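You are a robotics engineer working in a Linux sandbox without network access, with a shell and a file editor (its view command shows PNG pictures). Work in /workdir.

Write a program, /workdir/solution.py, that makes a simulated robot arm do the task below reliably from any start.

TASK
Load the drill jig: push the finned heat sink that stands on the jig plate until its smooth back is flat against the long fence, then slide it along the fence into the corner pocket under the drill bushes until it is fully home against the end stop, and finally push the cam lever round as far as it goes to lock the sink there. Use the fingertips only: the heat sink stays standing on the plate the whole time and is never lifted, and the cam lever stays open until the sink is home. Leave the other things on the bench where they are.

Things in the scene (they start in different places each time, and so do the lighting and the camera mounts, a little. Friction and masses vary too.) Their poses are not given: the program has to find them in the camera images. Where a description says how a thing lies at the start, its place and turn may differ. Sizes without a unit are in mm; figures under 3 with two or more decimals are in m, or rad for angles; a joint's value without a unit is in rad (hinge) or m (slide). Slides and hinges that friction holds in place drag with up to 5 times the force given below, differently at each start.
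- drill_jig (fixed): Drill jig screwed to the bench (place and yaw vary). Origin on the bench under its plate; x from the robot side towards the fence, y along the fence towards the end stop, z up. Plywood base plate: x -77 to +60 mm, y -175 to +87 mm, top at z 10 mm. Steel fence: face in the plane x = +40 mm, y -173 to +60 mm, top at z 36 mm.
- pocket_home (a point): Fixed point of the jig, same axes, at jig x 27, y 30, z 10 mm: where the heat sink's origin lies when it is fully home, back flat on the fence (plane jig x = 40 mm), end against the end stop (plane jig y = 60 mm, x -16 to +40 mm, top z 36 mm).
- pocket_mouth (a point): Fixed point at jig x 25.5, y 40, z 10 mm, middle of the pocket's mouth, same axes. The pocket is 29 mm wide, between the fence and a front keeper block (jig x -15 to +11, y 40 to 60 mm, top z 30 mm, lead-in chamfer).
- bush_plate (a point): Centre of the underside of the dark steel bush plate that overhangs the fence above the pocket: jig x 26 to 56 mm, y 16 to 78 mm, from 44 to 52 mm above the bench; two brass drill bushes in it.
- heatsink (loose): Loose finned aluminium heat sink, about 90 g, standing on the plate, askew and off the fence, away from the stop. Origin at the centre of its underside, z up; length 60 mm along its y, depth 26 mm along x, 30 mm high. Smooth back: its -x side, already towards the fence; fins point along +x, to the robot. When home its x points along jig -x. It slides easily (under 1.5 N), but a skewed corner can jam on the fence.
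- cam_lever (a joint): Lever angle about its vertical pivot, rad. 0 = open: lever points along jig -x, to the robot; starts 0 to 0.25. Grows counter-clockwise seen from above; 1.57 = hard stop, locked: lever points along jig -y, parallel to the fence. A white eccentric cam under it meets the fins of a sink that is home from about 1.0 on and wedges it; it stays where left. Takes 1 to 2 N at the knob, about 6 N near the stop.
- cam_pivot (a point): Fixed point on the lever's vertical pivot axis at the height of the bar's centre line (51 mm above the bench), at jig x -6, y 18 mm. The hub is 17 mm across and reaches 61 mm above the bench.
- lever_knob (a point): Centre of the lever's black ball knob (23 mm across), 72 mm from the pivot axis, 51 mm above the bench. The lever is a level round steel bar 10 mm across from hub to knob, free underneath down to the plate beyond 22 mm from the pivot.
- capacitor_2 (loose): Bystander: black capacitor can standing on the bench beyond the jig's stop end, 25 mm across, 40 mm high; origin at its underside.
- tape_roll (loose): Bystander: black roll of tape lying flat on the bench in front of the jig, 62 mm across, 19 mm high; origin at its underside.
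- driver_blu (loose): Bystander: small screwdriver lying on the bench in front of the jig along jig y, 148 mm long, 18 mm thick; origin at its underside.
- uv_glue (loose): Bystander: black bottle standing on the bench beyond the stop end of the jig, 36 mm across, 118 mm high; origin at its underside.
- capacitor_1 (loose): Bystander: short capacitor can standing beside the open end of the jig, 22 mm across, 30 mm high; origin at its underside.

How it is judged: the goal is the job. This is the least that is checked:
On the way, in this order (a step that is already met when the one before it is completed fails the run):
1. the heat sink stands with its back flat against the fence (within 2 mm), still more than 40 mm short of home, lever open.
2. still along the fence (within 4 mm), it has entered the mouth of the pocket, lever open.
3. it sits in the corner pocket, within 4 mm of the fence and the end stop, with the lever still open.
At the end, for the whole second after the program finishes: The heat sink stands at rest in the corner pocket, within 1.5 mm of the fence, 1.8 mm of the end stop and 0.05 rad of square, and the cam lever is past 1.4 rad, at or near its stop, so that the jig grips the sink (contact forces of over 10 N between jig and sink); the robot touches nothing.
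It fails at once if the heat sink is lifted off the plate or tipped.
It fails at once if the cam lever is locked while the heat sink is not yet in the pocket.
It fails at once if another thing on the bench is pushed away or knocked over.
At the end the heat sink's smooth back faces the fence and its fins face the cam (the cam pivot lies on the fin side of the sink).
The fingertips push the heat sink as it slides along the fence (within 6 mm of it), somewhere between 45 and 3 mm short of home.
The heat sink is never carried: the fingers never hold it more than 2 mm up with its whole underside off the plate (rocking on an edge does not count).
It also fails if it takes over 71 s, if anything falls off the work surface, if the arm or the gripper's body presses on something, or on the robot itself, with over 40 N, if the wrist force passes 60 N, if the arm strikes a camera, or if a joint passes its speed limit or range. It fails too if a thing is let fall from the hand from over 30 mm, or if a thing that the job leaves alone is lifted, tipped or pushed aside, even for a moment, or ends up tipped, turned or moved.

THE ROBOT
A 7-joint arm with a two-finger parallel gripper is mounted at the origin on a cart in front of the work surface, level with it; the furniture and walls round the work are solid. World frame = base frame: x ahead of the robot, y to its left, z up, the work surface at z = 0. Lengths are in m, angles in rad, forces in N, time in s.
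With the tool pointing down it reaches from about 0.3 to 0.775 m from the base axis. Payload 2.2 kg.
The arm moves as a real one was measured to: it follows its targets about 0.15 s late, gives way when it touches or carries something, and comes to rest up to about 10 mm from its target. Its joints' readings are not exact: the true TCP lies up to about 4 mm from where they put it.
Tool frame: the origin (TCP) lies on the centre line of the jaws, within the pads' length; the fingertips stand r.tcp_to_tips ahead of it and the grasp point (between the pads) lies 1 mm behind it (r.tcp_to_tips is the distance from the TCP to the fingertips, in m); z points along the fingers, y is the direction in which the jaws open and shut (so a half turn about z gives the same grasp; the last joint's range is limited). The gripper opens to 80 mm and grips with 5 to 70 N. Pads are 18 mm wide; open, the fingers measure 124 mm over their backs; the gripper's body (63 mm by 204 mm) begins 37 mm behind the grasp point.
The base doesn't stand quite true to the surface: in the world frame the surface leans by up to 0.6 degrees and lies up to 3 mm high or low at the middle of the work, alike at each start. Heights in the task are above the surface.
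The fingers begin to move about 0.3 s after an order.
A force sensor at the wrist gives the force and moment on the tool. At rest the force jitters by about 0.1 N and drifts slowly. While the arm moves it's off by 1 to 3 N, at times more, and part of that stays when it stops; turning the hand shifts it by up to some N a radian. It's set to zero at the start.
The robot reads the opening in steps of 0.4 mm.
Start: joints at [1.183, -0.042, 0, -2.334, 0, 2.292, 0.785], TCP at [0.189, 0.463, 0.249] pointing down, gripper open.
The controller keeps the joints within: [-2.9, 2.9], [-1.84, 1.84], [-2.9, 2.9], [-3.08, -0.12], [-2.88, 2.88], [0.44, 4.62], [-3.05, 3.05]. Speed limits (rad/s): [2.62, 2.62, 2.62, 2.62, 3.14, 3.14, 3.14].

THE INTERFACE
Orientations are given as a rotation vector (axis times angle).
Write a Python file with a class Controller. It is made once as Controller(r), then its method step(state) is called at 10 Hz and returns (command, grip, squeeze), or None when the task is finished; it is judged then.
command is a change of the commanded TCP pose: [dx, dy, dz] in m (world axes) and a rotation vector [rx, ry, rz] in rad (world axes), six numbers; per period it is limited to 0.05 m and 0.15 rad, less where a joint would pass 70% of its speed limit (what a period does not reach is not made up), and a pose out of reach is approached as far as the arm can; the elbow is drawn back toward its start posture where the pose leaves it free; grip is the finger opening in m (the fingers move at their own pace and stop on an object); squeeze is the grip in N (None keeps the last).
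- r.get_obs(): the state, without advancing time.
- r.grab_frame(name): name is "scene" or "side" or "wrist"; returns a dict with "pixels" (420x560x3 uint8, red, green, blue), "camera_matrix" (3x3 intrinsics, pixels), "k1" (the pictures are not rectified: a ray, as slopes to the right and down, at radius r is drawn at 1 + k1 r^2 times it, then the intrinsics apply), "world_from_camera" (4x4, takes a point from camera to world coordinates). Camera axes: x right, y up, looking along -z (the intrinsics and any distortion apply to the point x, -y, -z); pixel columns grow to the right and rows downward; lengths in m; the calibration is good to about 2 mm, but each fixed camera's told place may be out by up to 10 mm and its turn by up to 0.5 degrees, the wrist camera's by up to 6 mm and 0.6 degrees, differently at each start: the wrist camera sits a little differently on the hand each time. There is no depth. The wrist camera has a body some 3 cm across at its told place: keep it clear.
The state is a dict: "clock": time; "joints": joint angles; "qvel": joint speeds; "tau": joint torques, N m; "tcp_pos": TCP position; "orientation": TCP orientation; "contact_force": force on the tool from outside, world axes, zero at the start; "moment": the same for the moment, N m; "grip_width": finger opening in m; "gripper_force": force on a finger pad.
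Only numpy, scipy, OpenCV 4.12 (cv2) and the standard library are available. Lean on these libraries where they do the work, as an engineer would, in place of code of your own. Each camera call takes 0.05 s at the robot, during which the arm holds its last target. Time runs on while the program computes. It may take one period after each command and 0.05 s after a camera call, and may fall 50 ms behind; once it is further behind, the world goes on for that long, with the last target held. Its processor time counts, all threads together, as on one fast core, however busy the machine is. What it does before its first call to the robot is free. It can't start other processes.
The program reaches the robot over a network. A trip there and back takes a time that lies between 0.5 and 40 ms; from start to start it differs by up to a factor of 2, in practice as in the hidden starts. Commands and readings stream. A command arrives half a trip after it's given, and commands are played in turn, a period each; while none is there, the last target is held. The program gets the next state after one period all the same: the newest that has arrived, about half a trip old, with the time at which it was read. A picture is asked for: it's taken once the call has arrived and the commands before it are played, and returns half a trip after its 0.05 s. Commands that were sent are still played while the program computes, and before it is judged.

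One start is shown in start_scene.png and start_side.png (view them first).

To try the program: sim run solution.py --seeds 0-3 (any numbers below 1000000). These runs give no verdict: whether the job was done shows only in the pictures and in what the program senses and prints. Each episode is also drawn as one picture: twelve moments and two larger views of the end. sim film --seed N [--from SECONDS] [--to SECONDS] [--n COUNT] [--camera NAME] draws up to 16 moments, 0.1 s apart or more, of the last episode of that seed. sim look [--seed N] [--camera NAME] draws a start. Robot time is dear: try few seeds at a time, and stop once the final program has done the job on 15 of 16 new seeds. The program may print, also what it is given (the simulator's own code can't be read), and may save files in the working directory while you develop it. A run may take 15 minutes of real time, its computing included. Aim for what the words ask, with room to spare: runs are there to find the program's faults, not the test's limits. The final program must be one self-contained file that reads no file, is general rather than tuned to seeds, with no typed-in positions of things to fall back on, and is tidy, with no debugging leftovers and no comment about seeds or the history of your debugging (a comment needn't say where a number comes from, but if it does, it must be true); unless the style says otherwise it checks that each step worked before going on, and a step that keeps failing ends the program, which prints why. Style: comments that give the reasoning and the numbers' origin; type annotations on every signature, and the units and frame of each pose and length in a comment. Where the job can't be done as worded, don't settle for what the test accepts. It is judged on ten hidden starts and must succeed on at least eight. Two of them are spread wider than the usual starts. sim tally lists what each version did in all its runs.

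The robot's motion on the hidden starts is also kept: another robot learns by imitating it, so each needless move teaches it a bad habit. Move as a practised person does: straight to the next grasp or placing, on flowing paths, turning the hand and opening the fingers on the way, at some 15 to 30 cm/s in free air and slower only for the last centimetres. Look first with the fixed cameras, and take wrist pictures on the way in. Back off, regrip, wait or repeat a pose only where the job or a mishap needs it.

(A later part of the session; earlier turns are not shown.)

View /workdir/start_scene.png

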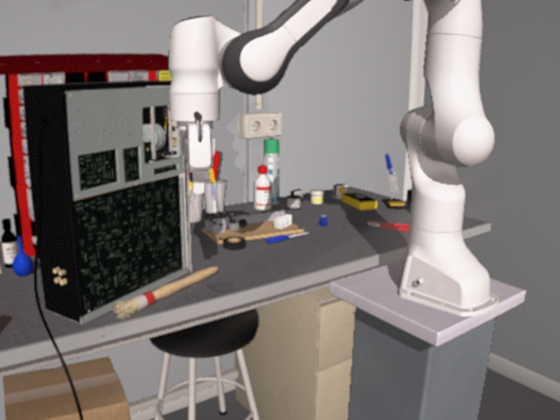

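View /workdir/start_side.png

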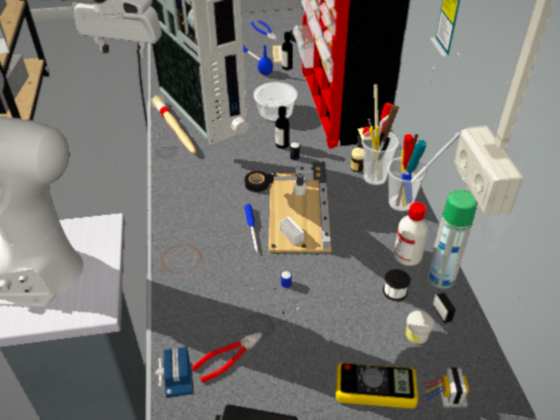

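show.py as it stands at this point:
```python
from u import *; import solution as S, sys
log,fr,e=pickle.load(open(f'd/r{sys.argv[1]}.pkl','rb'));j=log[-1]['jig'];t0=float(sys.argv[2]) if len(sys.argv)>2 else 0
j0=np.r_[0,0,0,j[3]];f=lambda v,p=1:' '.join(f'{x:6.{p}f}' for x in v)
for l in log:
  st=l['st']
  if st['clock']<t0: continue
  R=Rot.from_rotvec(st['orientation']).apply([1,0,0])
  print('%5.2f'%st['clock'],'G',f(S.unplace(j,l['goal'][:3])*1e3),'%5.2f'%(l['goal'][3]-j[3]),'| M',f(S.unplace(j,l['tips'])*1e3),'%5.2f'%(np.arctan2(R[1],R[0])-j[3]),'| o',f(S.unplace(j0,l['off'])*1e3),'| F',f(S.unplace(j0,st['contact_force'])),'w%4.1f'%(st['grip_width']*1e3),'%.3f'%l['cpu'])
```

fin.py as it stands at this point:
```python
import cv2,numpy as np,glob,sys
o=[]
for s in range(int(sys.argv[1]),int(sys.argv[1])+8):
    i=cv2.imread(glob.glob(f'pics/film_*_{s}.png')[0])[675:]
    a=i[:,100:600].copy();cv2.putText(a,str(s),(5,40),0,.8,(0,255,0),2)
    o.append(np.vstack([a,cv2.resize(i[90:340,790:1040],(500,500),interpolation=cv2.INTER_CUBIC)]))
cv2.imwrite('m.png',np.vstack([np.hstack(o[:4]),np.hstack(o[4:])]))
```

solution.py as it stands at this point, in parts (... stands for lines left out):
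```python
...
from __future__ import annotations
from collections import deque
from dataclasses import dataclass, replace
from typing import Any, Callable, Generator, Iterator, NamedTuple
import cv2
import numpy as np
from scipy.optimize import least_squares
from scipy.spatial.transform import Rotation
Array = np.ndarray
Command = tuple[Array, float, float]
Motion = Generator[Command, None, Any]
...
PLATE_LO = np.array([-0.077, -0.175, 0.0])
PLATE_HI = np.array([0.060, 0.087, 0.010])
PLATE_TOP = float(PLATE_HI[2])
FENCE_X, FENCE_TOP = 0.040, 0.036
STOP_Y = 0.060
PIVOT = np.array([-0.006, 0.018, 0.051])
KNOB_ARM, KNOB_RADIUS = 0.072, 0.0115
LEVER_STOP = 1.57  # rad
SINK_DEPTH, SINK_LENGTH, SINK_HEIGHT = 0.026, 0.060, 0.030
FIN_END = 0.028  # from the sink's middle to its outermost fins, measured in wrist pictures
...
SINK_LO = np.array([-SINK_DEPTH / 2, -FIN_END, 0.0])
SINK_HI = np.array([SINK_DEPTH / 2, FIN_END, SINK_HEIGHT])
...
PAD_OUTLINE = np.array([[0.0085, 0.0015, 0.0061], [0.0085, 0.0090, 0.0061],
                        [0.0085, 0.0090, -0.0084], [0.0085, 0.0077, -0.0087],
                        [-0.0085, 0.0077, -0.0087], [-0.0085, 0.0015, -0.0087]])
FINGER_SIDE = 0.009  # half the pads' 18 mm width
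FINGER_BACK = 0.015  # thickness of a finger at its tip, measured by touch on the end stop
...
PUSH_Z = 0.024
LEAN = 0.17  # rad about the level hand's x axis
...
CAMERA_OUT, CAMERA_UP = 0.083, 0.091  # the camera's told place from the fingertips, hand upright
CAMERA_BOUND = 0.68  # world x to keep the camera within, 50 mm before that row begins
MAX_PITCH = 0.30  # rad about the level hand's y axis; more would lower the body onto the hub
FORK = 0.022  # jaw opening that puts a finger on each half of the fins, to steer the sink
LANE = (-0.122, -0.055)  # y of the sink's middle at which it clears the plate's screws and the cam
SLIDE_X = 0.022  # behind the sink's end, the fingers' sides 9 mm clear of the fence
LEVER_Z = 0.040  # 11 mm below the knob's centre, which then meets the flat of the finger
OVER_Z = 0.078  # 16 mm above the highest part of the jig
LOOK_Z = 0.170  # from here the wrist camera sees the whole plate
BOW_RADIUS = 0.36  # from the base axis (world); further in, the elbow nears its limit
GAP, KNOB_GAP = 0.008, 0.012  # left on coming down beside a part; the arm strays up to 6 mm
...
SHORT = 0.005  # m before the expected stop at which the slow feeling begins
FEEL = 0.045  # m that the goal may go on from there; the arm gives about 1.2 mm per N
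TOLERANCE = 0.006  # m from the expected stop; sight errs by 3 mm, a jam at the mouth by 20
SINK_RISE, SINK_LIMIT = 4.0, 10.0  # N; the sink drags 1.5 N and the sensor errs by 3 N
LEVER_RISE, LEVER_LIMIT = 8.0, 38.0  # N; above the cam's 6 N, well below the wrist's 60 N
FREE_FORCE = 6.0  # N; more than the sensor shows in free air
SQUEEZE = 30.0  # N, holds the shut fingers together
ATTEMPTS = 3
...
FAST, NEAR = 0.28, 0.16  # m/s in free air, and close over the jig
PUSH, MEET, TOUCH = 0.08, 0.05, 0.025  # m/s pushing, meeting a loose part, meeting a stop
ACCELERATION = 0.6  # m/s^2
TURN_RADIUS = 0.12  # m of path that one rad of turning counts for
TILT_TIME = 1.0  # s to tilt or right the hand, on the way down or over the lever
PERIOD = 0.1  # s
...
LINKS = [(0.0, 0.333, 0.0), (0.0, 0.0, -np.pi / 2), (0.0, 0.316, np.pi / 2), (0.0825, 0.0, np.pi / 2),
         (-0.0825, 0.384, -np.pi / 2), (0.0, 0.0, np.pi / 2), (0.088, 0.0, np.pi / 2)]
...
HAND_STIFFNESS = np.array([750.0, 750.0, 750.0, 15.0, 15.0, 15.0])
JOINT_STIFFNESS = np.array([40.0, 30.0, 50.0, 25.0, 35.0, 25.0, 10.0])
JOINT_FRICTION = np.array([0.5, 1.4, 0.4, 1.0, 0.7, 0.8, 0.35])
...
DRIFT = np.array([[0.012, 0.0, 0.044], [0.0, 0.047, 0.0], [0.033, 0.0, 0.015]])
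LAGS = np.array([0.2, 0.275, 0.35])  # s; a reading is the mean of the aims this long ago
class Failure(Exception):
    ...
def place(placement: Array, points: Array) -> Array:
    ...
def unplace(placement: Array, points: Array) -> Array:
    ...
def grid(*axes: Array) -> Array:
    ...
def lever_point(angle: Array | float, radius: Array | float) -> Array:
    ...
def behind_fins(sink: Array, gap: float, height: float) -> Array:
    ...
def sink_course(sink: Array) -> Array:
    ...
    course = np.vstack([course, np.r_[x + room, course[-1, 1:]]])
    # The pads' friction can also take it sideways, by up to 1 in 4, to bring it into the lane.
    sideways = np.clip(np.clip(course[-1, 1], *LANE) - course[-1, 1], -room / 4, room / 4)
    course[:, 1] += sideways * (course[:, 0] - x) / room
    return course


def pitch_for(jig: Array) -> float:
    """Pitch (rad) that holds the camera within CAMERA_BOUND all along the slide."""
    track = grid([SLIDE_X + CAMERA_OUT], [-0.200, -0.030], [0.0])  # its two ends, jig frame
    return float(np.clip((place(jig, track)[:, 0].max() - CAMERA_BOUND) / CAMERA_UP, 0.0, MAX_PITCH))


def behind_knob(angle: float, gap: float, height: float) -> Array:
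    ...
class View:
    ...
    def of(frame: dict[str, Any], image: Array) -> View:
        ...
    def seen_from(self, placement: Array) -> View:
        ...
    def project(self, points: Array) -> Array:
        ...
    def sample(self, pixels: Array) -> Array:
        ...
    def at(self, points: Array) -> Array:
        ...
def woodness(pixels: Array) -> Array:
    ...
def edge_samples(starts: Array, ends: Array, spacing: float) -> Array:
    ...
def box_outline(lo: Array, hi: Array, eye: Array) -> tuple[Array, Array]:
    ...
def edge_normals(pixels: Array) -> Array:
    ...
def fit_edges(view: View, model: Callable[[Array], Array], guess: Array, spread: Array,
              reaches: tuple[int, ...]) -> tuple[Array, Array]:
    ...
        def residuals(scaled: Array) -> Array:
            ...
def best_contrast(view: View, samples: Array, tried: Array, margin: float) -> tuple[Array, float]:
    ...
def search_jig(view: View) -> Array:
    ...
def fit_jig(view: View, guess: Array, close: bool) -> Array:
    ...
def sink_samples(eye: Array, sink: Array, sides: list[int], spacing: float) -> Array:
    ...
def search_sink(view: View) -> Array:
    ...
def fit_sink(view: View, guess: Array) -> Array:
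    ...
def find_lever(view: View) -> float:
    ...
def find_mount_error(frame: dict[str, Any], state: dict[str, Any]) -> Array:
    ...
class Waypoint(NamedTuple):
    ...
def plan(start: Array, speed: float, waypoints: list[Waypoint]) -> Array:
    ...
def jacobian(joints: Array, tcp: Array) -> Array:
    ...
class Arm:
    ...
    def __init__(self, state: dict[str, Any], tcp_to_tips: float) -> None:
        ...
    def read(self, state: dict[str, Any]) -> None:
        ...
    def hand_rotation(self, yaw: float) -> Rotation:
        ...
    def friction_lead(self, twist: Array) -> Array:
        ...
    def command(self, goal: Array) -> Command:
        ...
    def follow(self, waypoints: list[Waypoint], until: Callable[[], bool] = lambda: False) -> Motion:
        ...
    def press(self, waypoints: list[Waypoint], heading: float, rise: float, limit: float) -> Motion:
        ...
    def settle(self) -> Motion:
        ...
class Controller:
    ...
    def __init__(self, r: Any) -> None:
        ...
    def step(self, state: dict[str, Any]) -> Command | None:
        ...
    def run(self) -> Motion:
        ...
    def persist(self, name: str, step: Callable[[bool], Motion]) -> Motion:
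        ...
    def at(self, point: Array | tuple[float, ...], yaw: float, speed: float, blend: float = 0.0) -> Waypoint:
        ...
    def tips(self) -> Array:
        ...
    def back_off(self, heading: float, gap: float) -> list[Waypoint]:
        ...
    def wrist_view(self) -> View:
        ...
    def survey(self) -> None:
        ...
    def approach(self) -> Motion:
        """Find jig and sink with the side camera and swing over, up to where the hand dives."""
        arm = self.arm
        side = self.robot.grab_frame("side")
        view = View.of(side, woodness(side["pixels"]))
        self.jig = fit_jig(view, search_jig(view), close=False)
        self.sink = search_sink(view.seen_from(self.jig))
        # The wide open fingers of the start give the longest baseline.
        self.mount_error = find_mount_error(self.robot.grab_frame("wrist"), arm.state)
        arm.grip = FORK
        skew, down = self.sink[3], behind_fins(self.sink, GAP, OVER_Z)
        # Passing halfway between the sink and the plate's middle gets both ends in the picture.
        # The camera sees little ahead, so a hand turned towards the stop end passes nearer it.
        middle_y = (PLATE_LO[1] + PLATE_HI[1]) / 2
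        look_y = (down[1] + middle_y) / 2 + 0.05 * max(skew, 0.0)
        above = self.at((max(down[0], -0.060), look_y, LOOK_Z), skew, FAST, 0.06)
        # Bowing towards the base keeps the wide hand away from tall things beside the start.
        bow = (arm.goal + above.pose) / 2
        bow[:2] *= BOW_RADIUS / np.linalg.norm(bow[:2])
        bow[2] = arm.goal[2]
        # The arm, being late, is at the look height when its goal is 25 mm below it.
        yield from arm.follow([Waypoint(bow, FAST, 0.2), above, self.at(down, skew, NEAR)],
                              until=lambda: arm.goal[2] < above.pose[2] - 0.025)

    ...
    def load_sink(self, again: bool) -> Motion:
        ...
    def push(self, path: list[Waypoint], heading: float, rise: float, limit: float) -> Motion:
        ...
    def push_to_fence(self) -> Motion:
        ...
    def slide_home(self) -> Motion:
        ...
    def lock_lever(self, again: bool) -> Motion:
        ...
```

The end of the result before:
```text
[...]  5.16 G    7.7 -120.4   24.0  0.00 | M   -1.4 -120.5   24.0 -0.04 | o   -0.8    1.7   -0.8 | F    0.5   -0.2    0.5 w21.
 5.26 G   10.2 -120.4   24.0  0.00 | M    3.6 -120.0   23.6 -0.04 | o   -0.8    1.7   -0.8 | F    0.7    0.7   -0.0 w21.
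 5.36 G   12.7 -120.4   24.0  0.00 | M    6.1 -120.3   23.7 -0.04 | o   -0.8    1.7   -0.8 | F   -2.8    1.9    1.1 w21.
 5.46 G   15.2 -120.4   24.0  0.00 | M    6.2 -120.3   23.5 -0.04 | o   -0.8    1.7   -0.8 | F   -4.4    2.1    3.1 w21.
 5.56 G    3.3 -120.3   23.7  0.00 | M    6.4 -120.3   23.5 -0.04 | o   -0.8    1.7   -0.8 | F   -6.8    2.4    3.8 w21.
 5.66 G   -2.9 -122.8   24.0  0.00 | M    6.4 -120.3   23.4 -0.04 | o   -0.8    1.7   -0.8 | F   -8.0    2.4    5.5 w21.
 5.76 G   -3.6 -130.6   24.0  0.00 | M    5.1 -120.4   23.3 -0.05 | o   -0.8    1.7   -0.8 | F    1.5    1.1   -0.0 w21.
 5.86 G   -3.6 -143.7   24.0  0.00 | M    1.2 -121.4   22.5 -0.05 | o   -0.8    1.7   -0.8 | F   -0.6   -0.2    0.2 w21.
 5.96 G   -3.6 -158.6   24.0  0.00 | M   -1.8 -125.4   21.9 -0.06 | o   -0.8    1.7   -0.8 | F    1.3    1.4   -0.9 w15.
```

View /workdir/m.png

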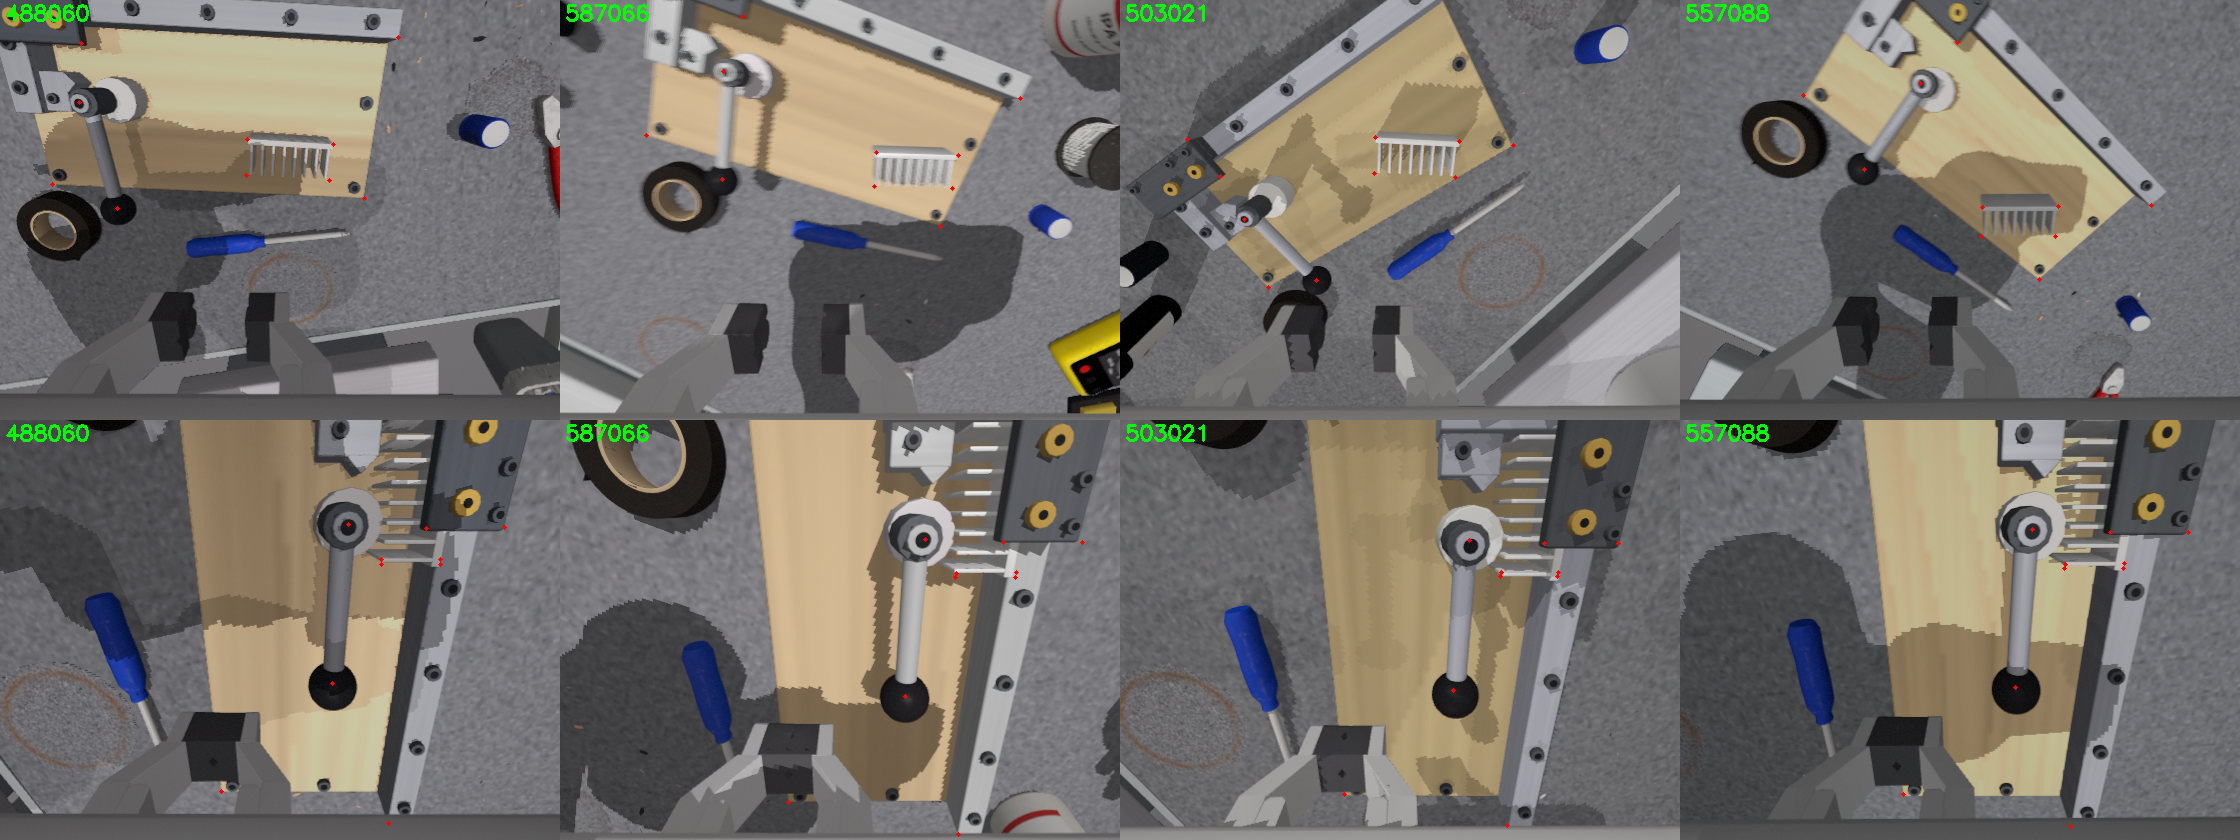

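```bash
cd /workdir; python3 show.py 587066 2.7 2>&1| head -30| cut -c1-120; python3 - <<'E'
s=open('solution.py').read()
s=s.replace("# Passing halfway between the sink and the plate's middle gets","# Passing near the plate's middle on the way to the sink gets")
s=s.replace("look_y = (down[1] + middle_y) / 2 +","look_y = (down[1] + 2 * middle_y) / 3 +")
open('solution.py','w').write(s)
E
sed -n 285,400p solution.py; awk 'length>108' solution.py; grep -n "print\|SINK_HEIGHT\|Iterator" solution.py
```

```text
 2.71 G  -64.9  -94.7  132.2  0.31 | M  -74.7  -60.7  169.2  0.32 | o   -0.1    0.9   -1.7 | F    1.3    0.2    0.7 w21.
 2.86 G  -63.6 -103.6  119.0  0.30 | M  -66.6  -84.4  149.6  0.31 | o    0.2    0.1   -1.6 | F   -0.1   -1.7    1.6 w21.
 2.96 G  -62.2 -112.5  105.8  0.30 | M  -63.2  -90.9  137.2  0.31 | o    0.9    1.0   -1.3 | F    0.7    0.7    0.4 w21.
 3.06 G  -60.9 -121.4   92.6  0.30 | M  -62.0  -97.3  124.9  0.30 | o    1.5    1.5   -1.8 | F    0.2    2.6    1.4 w21.
 3.16 G  -59.9 -127.7   79.4  0.29 | M  -62.9 -106.9  112.2  0.30 | o    1.2    0.9   -2.8 | F   -1.2    0.2   -0.4 w21.
 3.26 G  -59.4 -130.6   67.3  0.29 | M  -63.8 -117.5   99.3  0.29 | o    0.3   -0.2   -3.6 | F   -0.0   -0.8   -0.1 w21.
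 3.36 G  -59.3 -131.3   56.7  0.29 | M  -63.6 -126.2   86.6  0.28 | o   -0.5   -1.1   -4.1 | F    0.3   -2.1   -0.4 w21.
 3.46 G  -59.3 -131.3   46.7  0.29 | M  -62.5 -130.9   74.5  0.28 | o   -1.0   -1.6   -4.4 | F   -0.1   -0.9    1.3 w21.
 3.56 G  -59.3 -131.3   36.7  0.29 | M  -61.3 -131.8   63.2  0.27 | o   -1.3   -1.7   -4.8 | F    0.9   -0.7    0.6 w21.
 3.66 G  -59.3 -131.3   27.9  0.29 | M  -60.5 -130.8   53.1  0.26 | o   -1.4   -1.3   -5.0 | F    1.0    0.3    0.4 w21.
 3.76 G  -56.1 -130.3   24.0  0.29 | M  -60.1 -129.7   43.9  0.26 | o   -1.6   -0.8   -4.9 | F    0.6   -0.0   -0.8 w21.
 3.86 G  -51.6 -128.9   24.0  0.29 | M  -60.2 -129.4   35.1  0.25 | o   -1.8   -0.4   -4.7 | F    0.2    0.1   -0.3 w21.
 3.96 G  -49.5 -127.0   24.0  0.23 | M  -60.2 -130.2   27.9  0.24 | o   -2.6   -0.4   -4.7 | F   -0.7    0.2   -0.3 w21.
 4.06 G  -47.2 -125.2   24.0  0.17 | M  -57.1 -129.3   24.8  0.24 | o   -3.1   -0.3   -4.7 | F   -0.0   -0.3   -0.3 w21.
 4.16 G  -44.8 -123.5   24.0  0.10 | M  -51.3 -126.5   25.7  0.21 | o   -2.7    0.4   -4.0 | F    2.1    1.0    1.7 w21.
 4.26 G  -42.3 -121.9   24.0  0.04 | M  -46.4 -123.4   26.2  0.17 | o   -1.7    1.3   -3.4 | F    1.4    0.7    0.4 w21.
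 4.36 G  -39.3 -121.0   24.0  0.00 | M  -44.2 -121.9   25.8  0.11 | o   -1.2    1.9   -3.1 | F    1.1    1.3    0.8 w21.
 4.46 G  -32.6 -120.9   24.0  0.00 | M  -43.3 -121.5   25.4  0.05 | o   -1.3    2.0   -2.8 | F   -0.5    0.8    1.4 w21.
 4.56 G  -24.6 -120.9   24.0  0.00 | M  -42.1 -121.1   25.4  0.00 | o   -1.7    2.1   -2.5 | F   -0.2    0.5    0.4 w21.
 4.66 G  -16.6 -120.9   24.0  0.00 | M  -38.8 -120.9   26.6 -0.03 | o   -2.2    2.1   -1.7 | F   -0.4    0.9   -0.1 w21.
 4.76 G   -8.6 -120.9   24.0  0.00 | M  -31.3 -122.7   27.5 -0.04 | o   -2.3    1.3   -0.7 | F    0.1    0.4    0.2 w21.
 4.86 G   -0.9 -120.9   24.0 -0.00 | M  -22.6 -123.3   26.8 -0.05 | o   -2.1    0.7   -0.2 | F    0.2    0.9   -1.3 w21.
 4.96 G    3.1 -120.9   24.0  0.00 | M  -13.9 -122.8   25.2 -0.05 | o   -1.8    0.3   -0.2 | F    0.3    0.5    0.4 w21.
 5.06 G    5.6 -120.9   24.0  0.00 | M   -5.7 -122.1   23.9 -0.05 | o   -1.8    0.3   -0.2 | F   -0.0   -0.7    0.7 w21.
 5.16 G    8.1 -120.9   24.0  0.00 | M    1.0 -121.4   23.5 -0.05 | o   -1.8    0.3   -0.2 | F    0.5   -0.1    0.7 w21.
 5.26 G   10.6 -120.9   24.0  0.00 | M    5.2 -121.2   23.7 -0.05 | o   -1.8    0.3   -0.2 | F    0.7    0.6   -0.3 w21.
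 5.36 G   13.1 -120.9   24.0  0.00 | M    6.7 -121.3   23.5 -0.05 | o   -1.8    0.3   -0.2 | F   -4.1    0.7    2.7 w21.
 5.46 G   15.6 -120.9   24.0  0.00 | M    6.9 -121.2   23.6 -0.05 | o   -1.8    0.3   -0.2 | F   -5.5    0.0    2.9 w21.
 5.56 G    3.8 -121.2   23.8  0.00 | M    6.9 -121.2   23.7 -0.05 | o   -1.8    0.3   -0.2 | F   -6.9    0.1    2.3 w21.
 5.66 G   -2.3 -123.7   24.0 -0.00 | M    6.9 -121.4   23.7 -0.05 | o   -1.8    0.3   -0.2 | F   -7.6    1.3    3.1 w21.


def search_jig(view: View) -> Array:
    """Rough placement of the jig in the world: the best patch of plywood of its size."""
    cell = 0.005
    xs, ys = np.arange(0.15, 0.92, cell), np.arange(-0.45, 0.45, cell)  # the arm's reach
    bench = grid(xs, ys, [PLATE_TOP]).reshape(len(xs), len(ys), 3)
    wood = np.minimum(np.nan_to_num(view.at(bench)), np.float32(0.7))
    span = np.arange(-28, 29) * cell
    patch = grid(span, span, [0.0]).reshape(len(span), len(span), 3)
    corner = np.array([FENCE_X, PIVOT[1], 0.0])  # of the plate's open part
    middle, half = (corner + PLATE_LO) / 2, (corner - PLATE_LO) / 2
    best, jig = -np.inf, np.zeros(4)
    for yaw in np.arange(-0.9, 0.91, 0.06):  # the fence is on the side away from the robot
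        local = unplace(np.array([0.0, 0.0, 0.0, yaw]), patch)
        outside = np.maximum(np.abs(local[..., 0]) - half[0], -local[..., 1] - half[1])
        # Plywood counts for the patch and, in a 20 mm band round it, against. The stop end is
        # left out: there the lever hides the plate and would pass for its edge.
        template = np.select([local[..., 1] > half[1], outside < 0, outside < 0.02],
                             [0.0, 1.0, -1.0]).astype(np.float32)
        _, score, _, (col, row) = cv2.minMaxLoc(cv2.matchTemplate(wood, template, cv2.TM_CCORR))
        if score > best:
            centre = np.array([xs[row] - span[0], ys[col] - span[0], 0.0, yaw])
            best, jig = score, np.r_[place(centre, -middle), yaw]
    return jig


def fit_jig(view: View, guess: Array, close: bool) -> Array:
    """Placement of the jig in the world, from the borders of the plywood in a world view.

    A `close` (wrist) view also gives the height, from the plate's length, so it must show
    both ends. Its guess carries the side camera's error, up to some 25 mm.
    """
    eye = unplace(guess, view.eye)
    starts, ends = box_outline(PLATE_LO, PLATE_HI, eye)
    # The fence takes the place of the far side; the stop and cam hide part of two sides.
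    fence_z = PLATE_TOP if eye[0] < FENCE_X else FENCE_TOP
    starts[1], ends[1] = [FENCE_X, -0.170, fence_z], [FENCE_X, -0.010, fence_z]
    ends[0, 0], starts[2, 0] = 0.030, -0.030
    sides = [edge_samples(starts[i:i + 1], ends[i:i + 1], spacing)
             for i, spacing in enumerate((0.004, 0.007, 0.002, 0.007))]
    samples = np.concatenate(sides)
    if close:
        shifts = np.arange(-0.032, 0.033, 0.004)
        guess, _ = best_contrast(view, samples, guess + grid(shifts, shifts, [0.0], [0.0]), 0.005)
    spread = np.array([0.015, 0.015, 0.005 if close else 1e-4, 0.05])
    jig, matched = fit_edges(view, lambda p: place(p, samples), guess, spread,
                             (14, 6, 3) if close else (8, 3))
    counts = [int(m.sum()) for m in np.split(matched, np.cumsum([len(s) for s in sides])[:-1])]
    if sum(counts) < 40 or (close and min(counts[0], counts[2], counts[3]) < 5):
        raise Failure(f"the jig's plate is not clear in the picture (edge points {counts})")
    return jig


def sink_samples(eye: Array, sink: Array, sides: list[int], spacing: float) -> Array:
    """Edge samples (m, sink frame) on the given sides of the sink, plywood on their left."""
    starts, ends = box_outline(SINK_LO, SINK_HI, unplace(sink, eye))
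    return edge_samples(ends[sides], starts[sides], spacing)


def search_sink(view: View) -> Array:
    """Rough placement of the sink in the jig frame: the grey block on the open plate."""
    cell = 0.002
    xs, ys = np.arange(-0.075, FENCE_X, cell), np.arange(-0.170, -0.015, cell)
    # What is plate at the sink's half height depends on the line of sight.
    points = grid(xs, ys, [PLATE_TOP + SINK_HEIGHT / 2]).reshape(len(xs), len(ys), 3)
    behind = view.eye + (points - view.eye) * (view.eye[2] - PLATE_TOP) / (view.eye - points)[..., 2:]
    on_plate = ((behind[..., 0] > PLATE_LO[0]) & (behind[..., 0] < FENCE_X - 0.005)
                & (behind[..., 1] > PLATE_LO[1]))
    grey = cv2.blur((on_plate & (view.at(points) < 0.4)).astype(np.float32), (21, 15),
                    borderType=cv2.BORDER_CONSTANT)
    _, _, _, (col, row) = cv2.minMaxLoc(grey)
    shifts = np.arange(-0.015, 0.016, 0.003)
    results = []
    for skew in np.arange(-1.0, 1.01, 0.1):  # the back is already towards the fence
        centre = np.array([xs[row], ys[col], PLATE_TOP, skew])
        outline = sink_samples(view.eye, centre, [0, 1, 2, 3], 0.006)
        results.append(best_contrast(view, outline, centre + grid(shifts, shifts, [0.0], [0.0]), 0.003))
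    return max(results, key=lambda result: result[1])[0]


def fit_sink(view: View, guess: Array) -> Array:
    """Placement of the sink in the jig frame, from its silhouette in a jig view."""
    samples = sink_samples(view.eye, guess, [0, 1, 2], 0.002)  # the fin side is too ragged
    spread = np.array([0.005, 0.005, 1e-5, 0.1])  # it stands on the plate, so z is known
    sink, matched = fit_edges(view, lambda p: place(p, samples), guess, spread, (6, 2))
    if matched.mean() < 0.4:
        raise Failure(f"the heat sink is not clear in the picture ({matched.mean():.0%} of its outline)")
    return sink


def find_lever(view: View) -> float:
    """Lever angle (rad): where a bar-wide grey stripe lies on the plywood, in a jig view."""
    angles = np.arange(-0.15, 1.75, 0.01)
    radii = np.linspace(0.024, 0.058, 12)
    turn = angles[:, None]
    bar, left, right = (view.at(lever_point(turn + side / radii, radii))
                        for side in (0.0, 0.008, -0.008))
    scores = np.nan_to_num((left + right) / 2 - bar).mean(axis=1)
    scores = cv2.GaussianBlur(scores, (1, 0), sigmaX=0, sigmaY=4).ravel()
    if scores.max() < 0.15:
        raise Failure("the lever is not clear in the picture")
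    return float(angles[scores.argmax()])


def find_mount_error(frame: dict[str, Any], state: dict[str, Any]) -> Array:
    """How far the wrist camera sits from its told place (m, tool frame), from the pads."""
    grey = cv2.cvtColor(frame["pixels"], cv2.COLOR_RGB2GRAY).astype(np.float32)
    darkness = -np.log(cv2.GaussianBlur(grey, (3, 3), 0.6) + 5.0)
    view = View.of(frame, darkness)
    to_tool = Rotation.from_rotvec(state["orientation"]).as_matrix().T
    view = replace(view, axes=to_tool @ view.axes, eye=to_tool @ (view.eye - state["tcp_pos"]))
    pad = PAD_OUTLINE + [0.0, state["grip_width"] / 2, 0.0]
    samples = np.concatenate([edge_samples(line[:-1], line[1:], 0.0012)
                              for line in (pad[::-1], pad * [1.0, -1.0, 1.0])])
    shifts = np.arange(-0.0075, 0.0076, 0.00125)  # 6 mm of mounting, 0.6 degrees of turn
    def at(self, point: Array | tuple[float, ...], yaw: float, speed: float, blend: float = 0.0) -> Waypoint:
15:from typing import Any, Callable, Generator, Iterator, NamedTuple
37:SINK_DEPTH, SINK_LENGTH, SINK_HEIGHT = 0.026, 0.060, 0.030
42:SINK_HI = np.array([SINK_DEPTH / 2, FIN_END, SINK_HEIGHT])
350:    points = grid(xs, ys, [PLATE_TOP + SINK_HEIGHT / 2]).reshape(len(xs), len(ys), 3)
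587:        self.job: Iterator[Command] = self.run()
607:            print("Done: the heat sink is home and the cam lever is locked.")
609:            print(f"Stopped: {failure}.")
618:                print(f"Attempt {attempt + 1} at {name} failed: {failure}.")
735:            print(f"The sink jammed {(home_y - y) * 1000:.0f} mm short of home.")
```

```bash
cd /workdir; python3 - <<'E'
s=open('solution.py').read()
def rep(a,b):
    global s
    assert a in s,a
    s=s.replace(a,b)
rep('''    def at(self, point: Array | tuple[float, ...], yaw: float, speed: float, blend: float = 0.0) -> Waypoint:''','''    def at(self, point: Array | tuple[float, ...], yaw: float, speed: float,
           blend: float = 0.0) -> Waypoint:''')
rep("    wood = np.minimum(np.nan_to_num(view.at(bench)), np.float32(0.7))\n","    # Capped, so that bright yellow things count for no more than plywood.\n    wood = np.minimum(np.nan_to_num(view.at(bench)), np.float32(0.7))\n")
rep("    _, _, _, (col, row) = cv2.minMaxLoc(grey)\n","    _, _, _, (col, row) = cv2.minMaxLoc(grey)  # the greyest 30 x 42 mm of the plate\n")
rep("    radii = np.linspace(0.024, 0.058, 12)\n","    radii = np.linspace(0.024, 0.058, 12)  # m: the bare bar, between cam and knob\n")
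rep("    samples = np.concatenate(sides)\n    if close:","    samples = np.concatenate(sides)  # m, jig frame; the short sides are sampled more densely\n    if close:")
rep("    spread = np.array([0.015, 0.015, 0.005 if close else 1e-4, 0.05])\n","    spread = np.array([0.015, 0.015, 0.005 if close else 1e-4, 0.05])  # m, m, m, rad\n")
rep('''def pitch_for(jig: Array) -> float:
    """Pitch (rad) that holds the camera within CAMERA_BOUND all along the slide."""''','''def pitch_for(jig: Array) -> float:
    """Pitch (rad) that holds the camera within CAMERA_BOUND along the slide, if any can."""''')
open('solution.py','w').write(s)
E
md5sum solution.py; sim run solution.py --seeds 2000-2003 | grep -v drawn; sim run solution.py --seeds 2004-2007 | grep -v drawn; python3 fin.py 2000
```

View /workdir/m.png

```text
5efd8b5b8d653c4045ee0db7860aec19  solution.py
seed 2000: ran (15.03 s)
  peaks (forces smoothed over 0.04 s; joint_speed as a share of its limit): {'wrist_N': 20.33, 'joint_speed': 0.39}
  printed:
    Done: the heat sink is home and the cam lever is locked.
seed 2001: ran (15.53 s)
  peaks (forces smoothed over 0.04 s; joint_speed as a share of its limit): {'wrist_N': 17.63, 'joint_speed': 0.37}
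  printed:
    Done: the heat sink is home and the cam lever is locked.
seed 2002: ran (14.53 s)
  peaks (forces smoothed over 0.04 s; joint_speed as a share of its limit): {'wrist_N': 18.67, 'joint_speed': 0.37}
  printed:
    Done: the heat sink is home and the cam lever is locked.
seed 2003: ran (15.23 s)
  peaks (forces smoothed over 0.04 s; joint_speed as a share of its limit): {'wrist_N': 18.0, 'joint_speed': 0.38}
  printed:
    Done: the heat sink is home and the cam lever is locked.
4 run
seed 2004: ran (15.43 s)
  peaks (forces smoothed over 0.04 s; joint_speed as a share of its limit): {'wrist_N': 20.37, 'joint_speed': 0.38}
  printed:
    Done: the heat sink is home and the cam lever is locked.
seed 2005: ran (14.6 s, 0.07 s of it while the program computed)
  peaks (forces smoothed over 0.04 s; joint_speed as a share of its limit): {'wrist_N': 19.73, 'joint_speed': 0.38}
  printed:
    Done: the heat sink is home and the cam lever is locked.
seed 2006: ran (15.28 s, 0.05 s of it while the program computed)
  peaks (forces smoothed over 0.04 s; joint_speed as a share of its limit): {'wrist_N': 19.16, 'joint_speed': 0.37}
  printed:
    Done: the heat sink is home and the cam lever is locked.
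seed 2007: ran (15.53 s)
  peaks (forces smoothed over 0.04 s; joint_speed as a share of its limit): {'wrist_N': 19.62, 'joint_speed': 0.37}
  printed:
    Done: the heat sink is home and the cam lever is locked.
4 run
```

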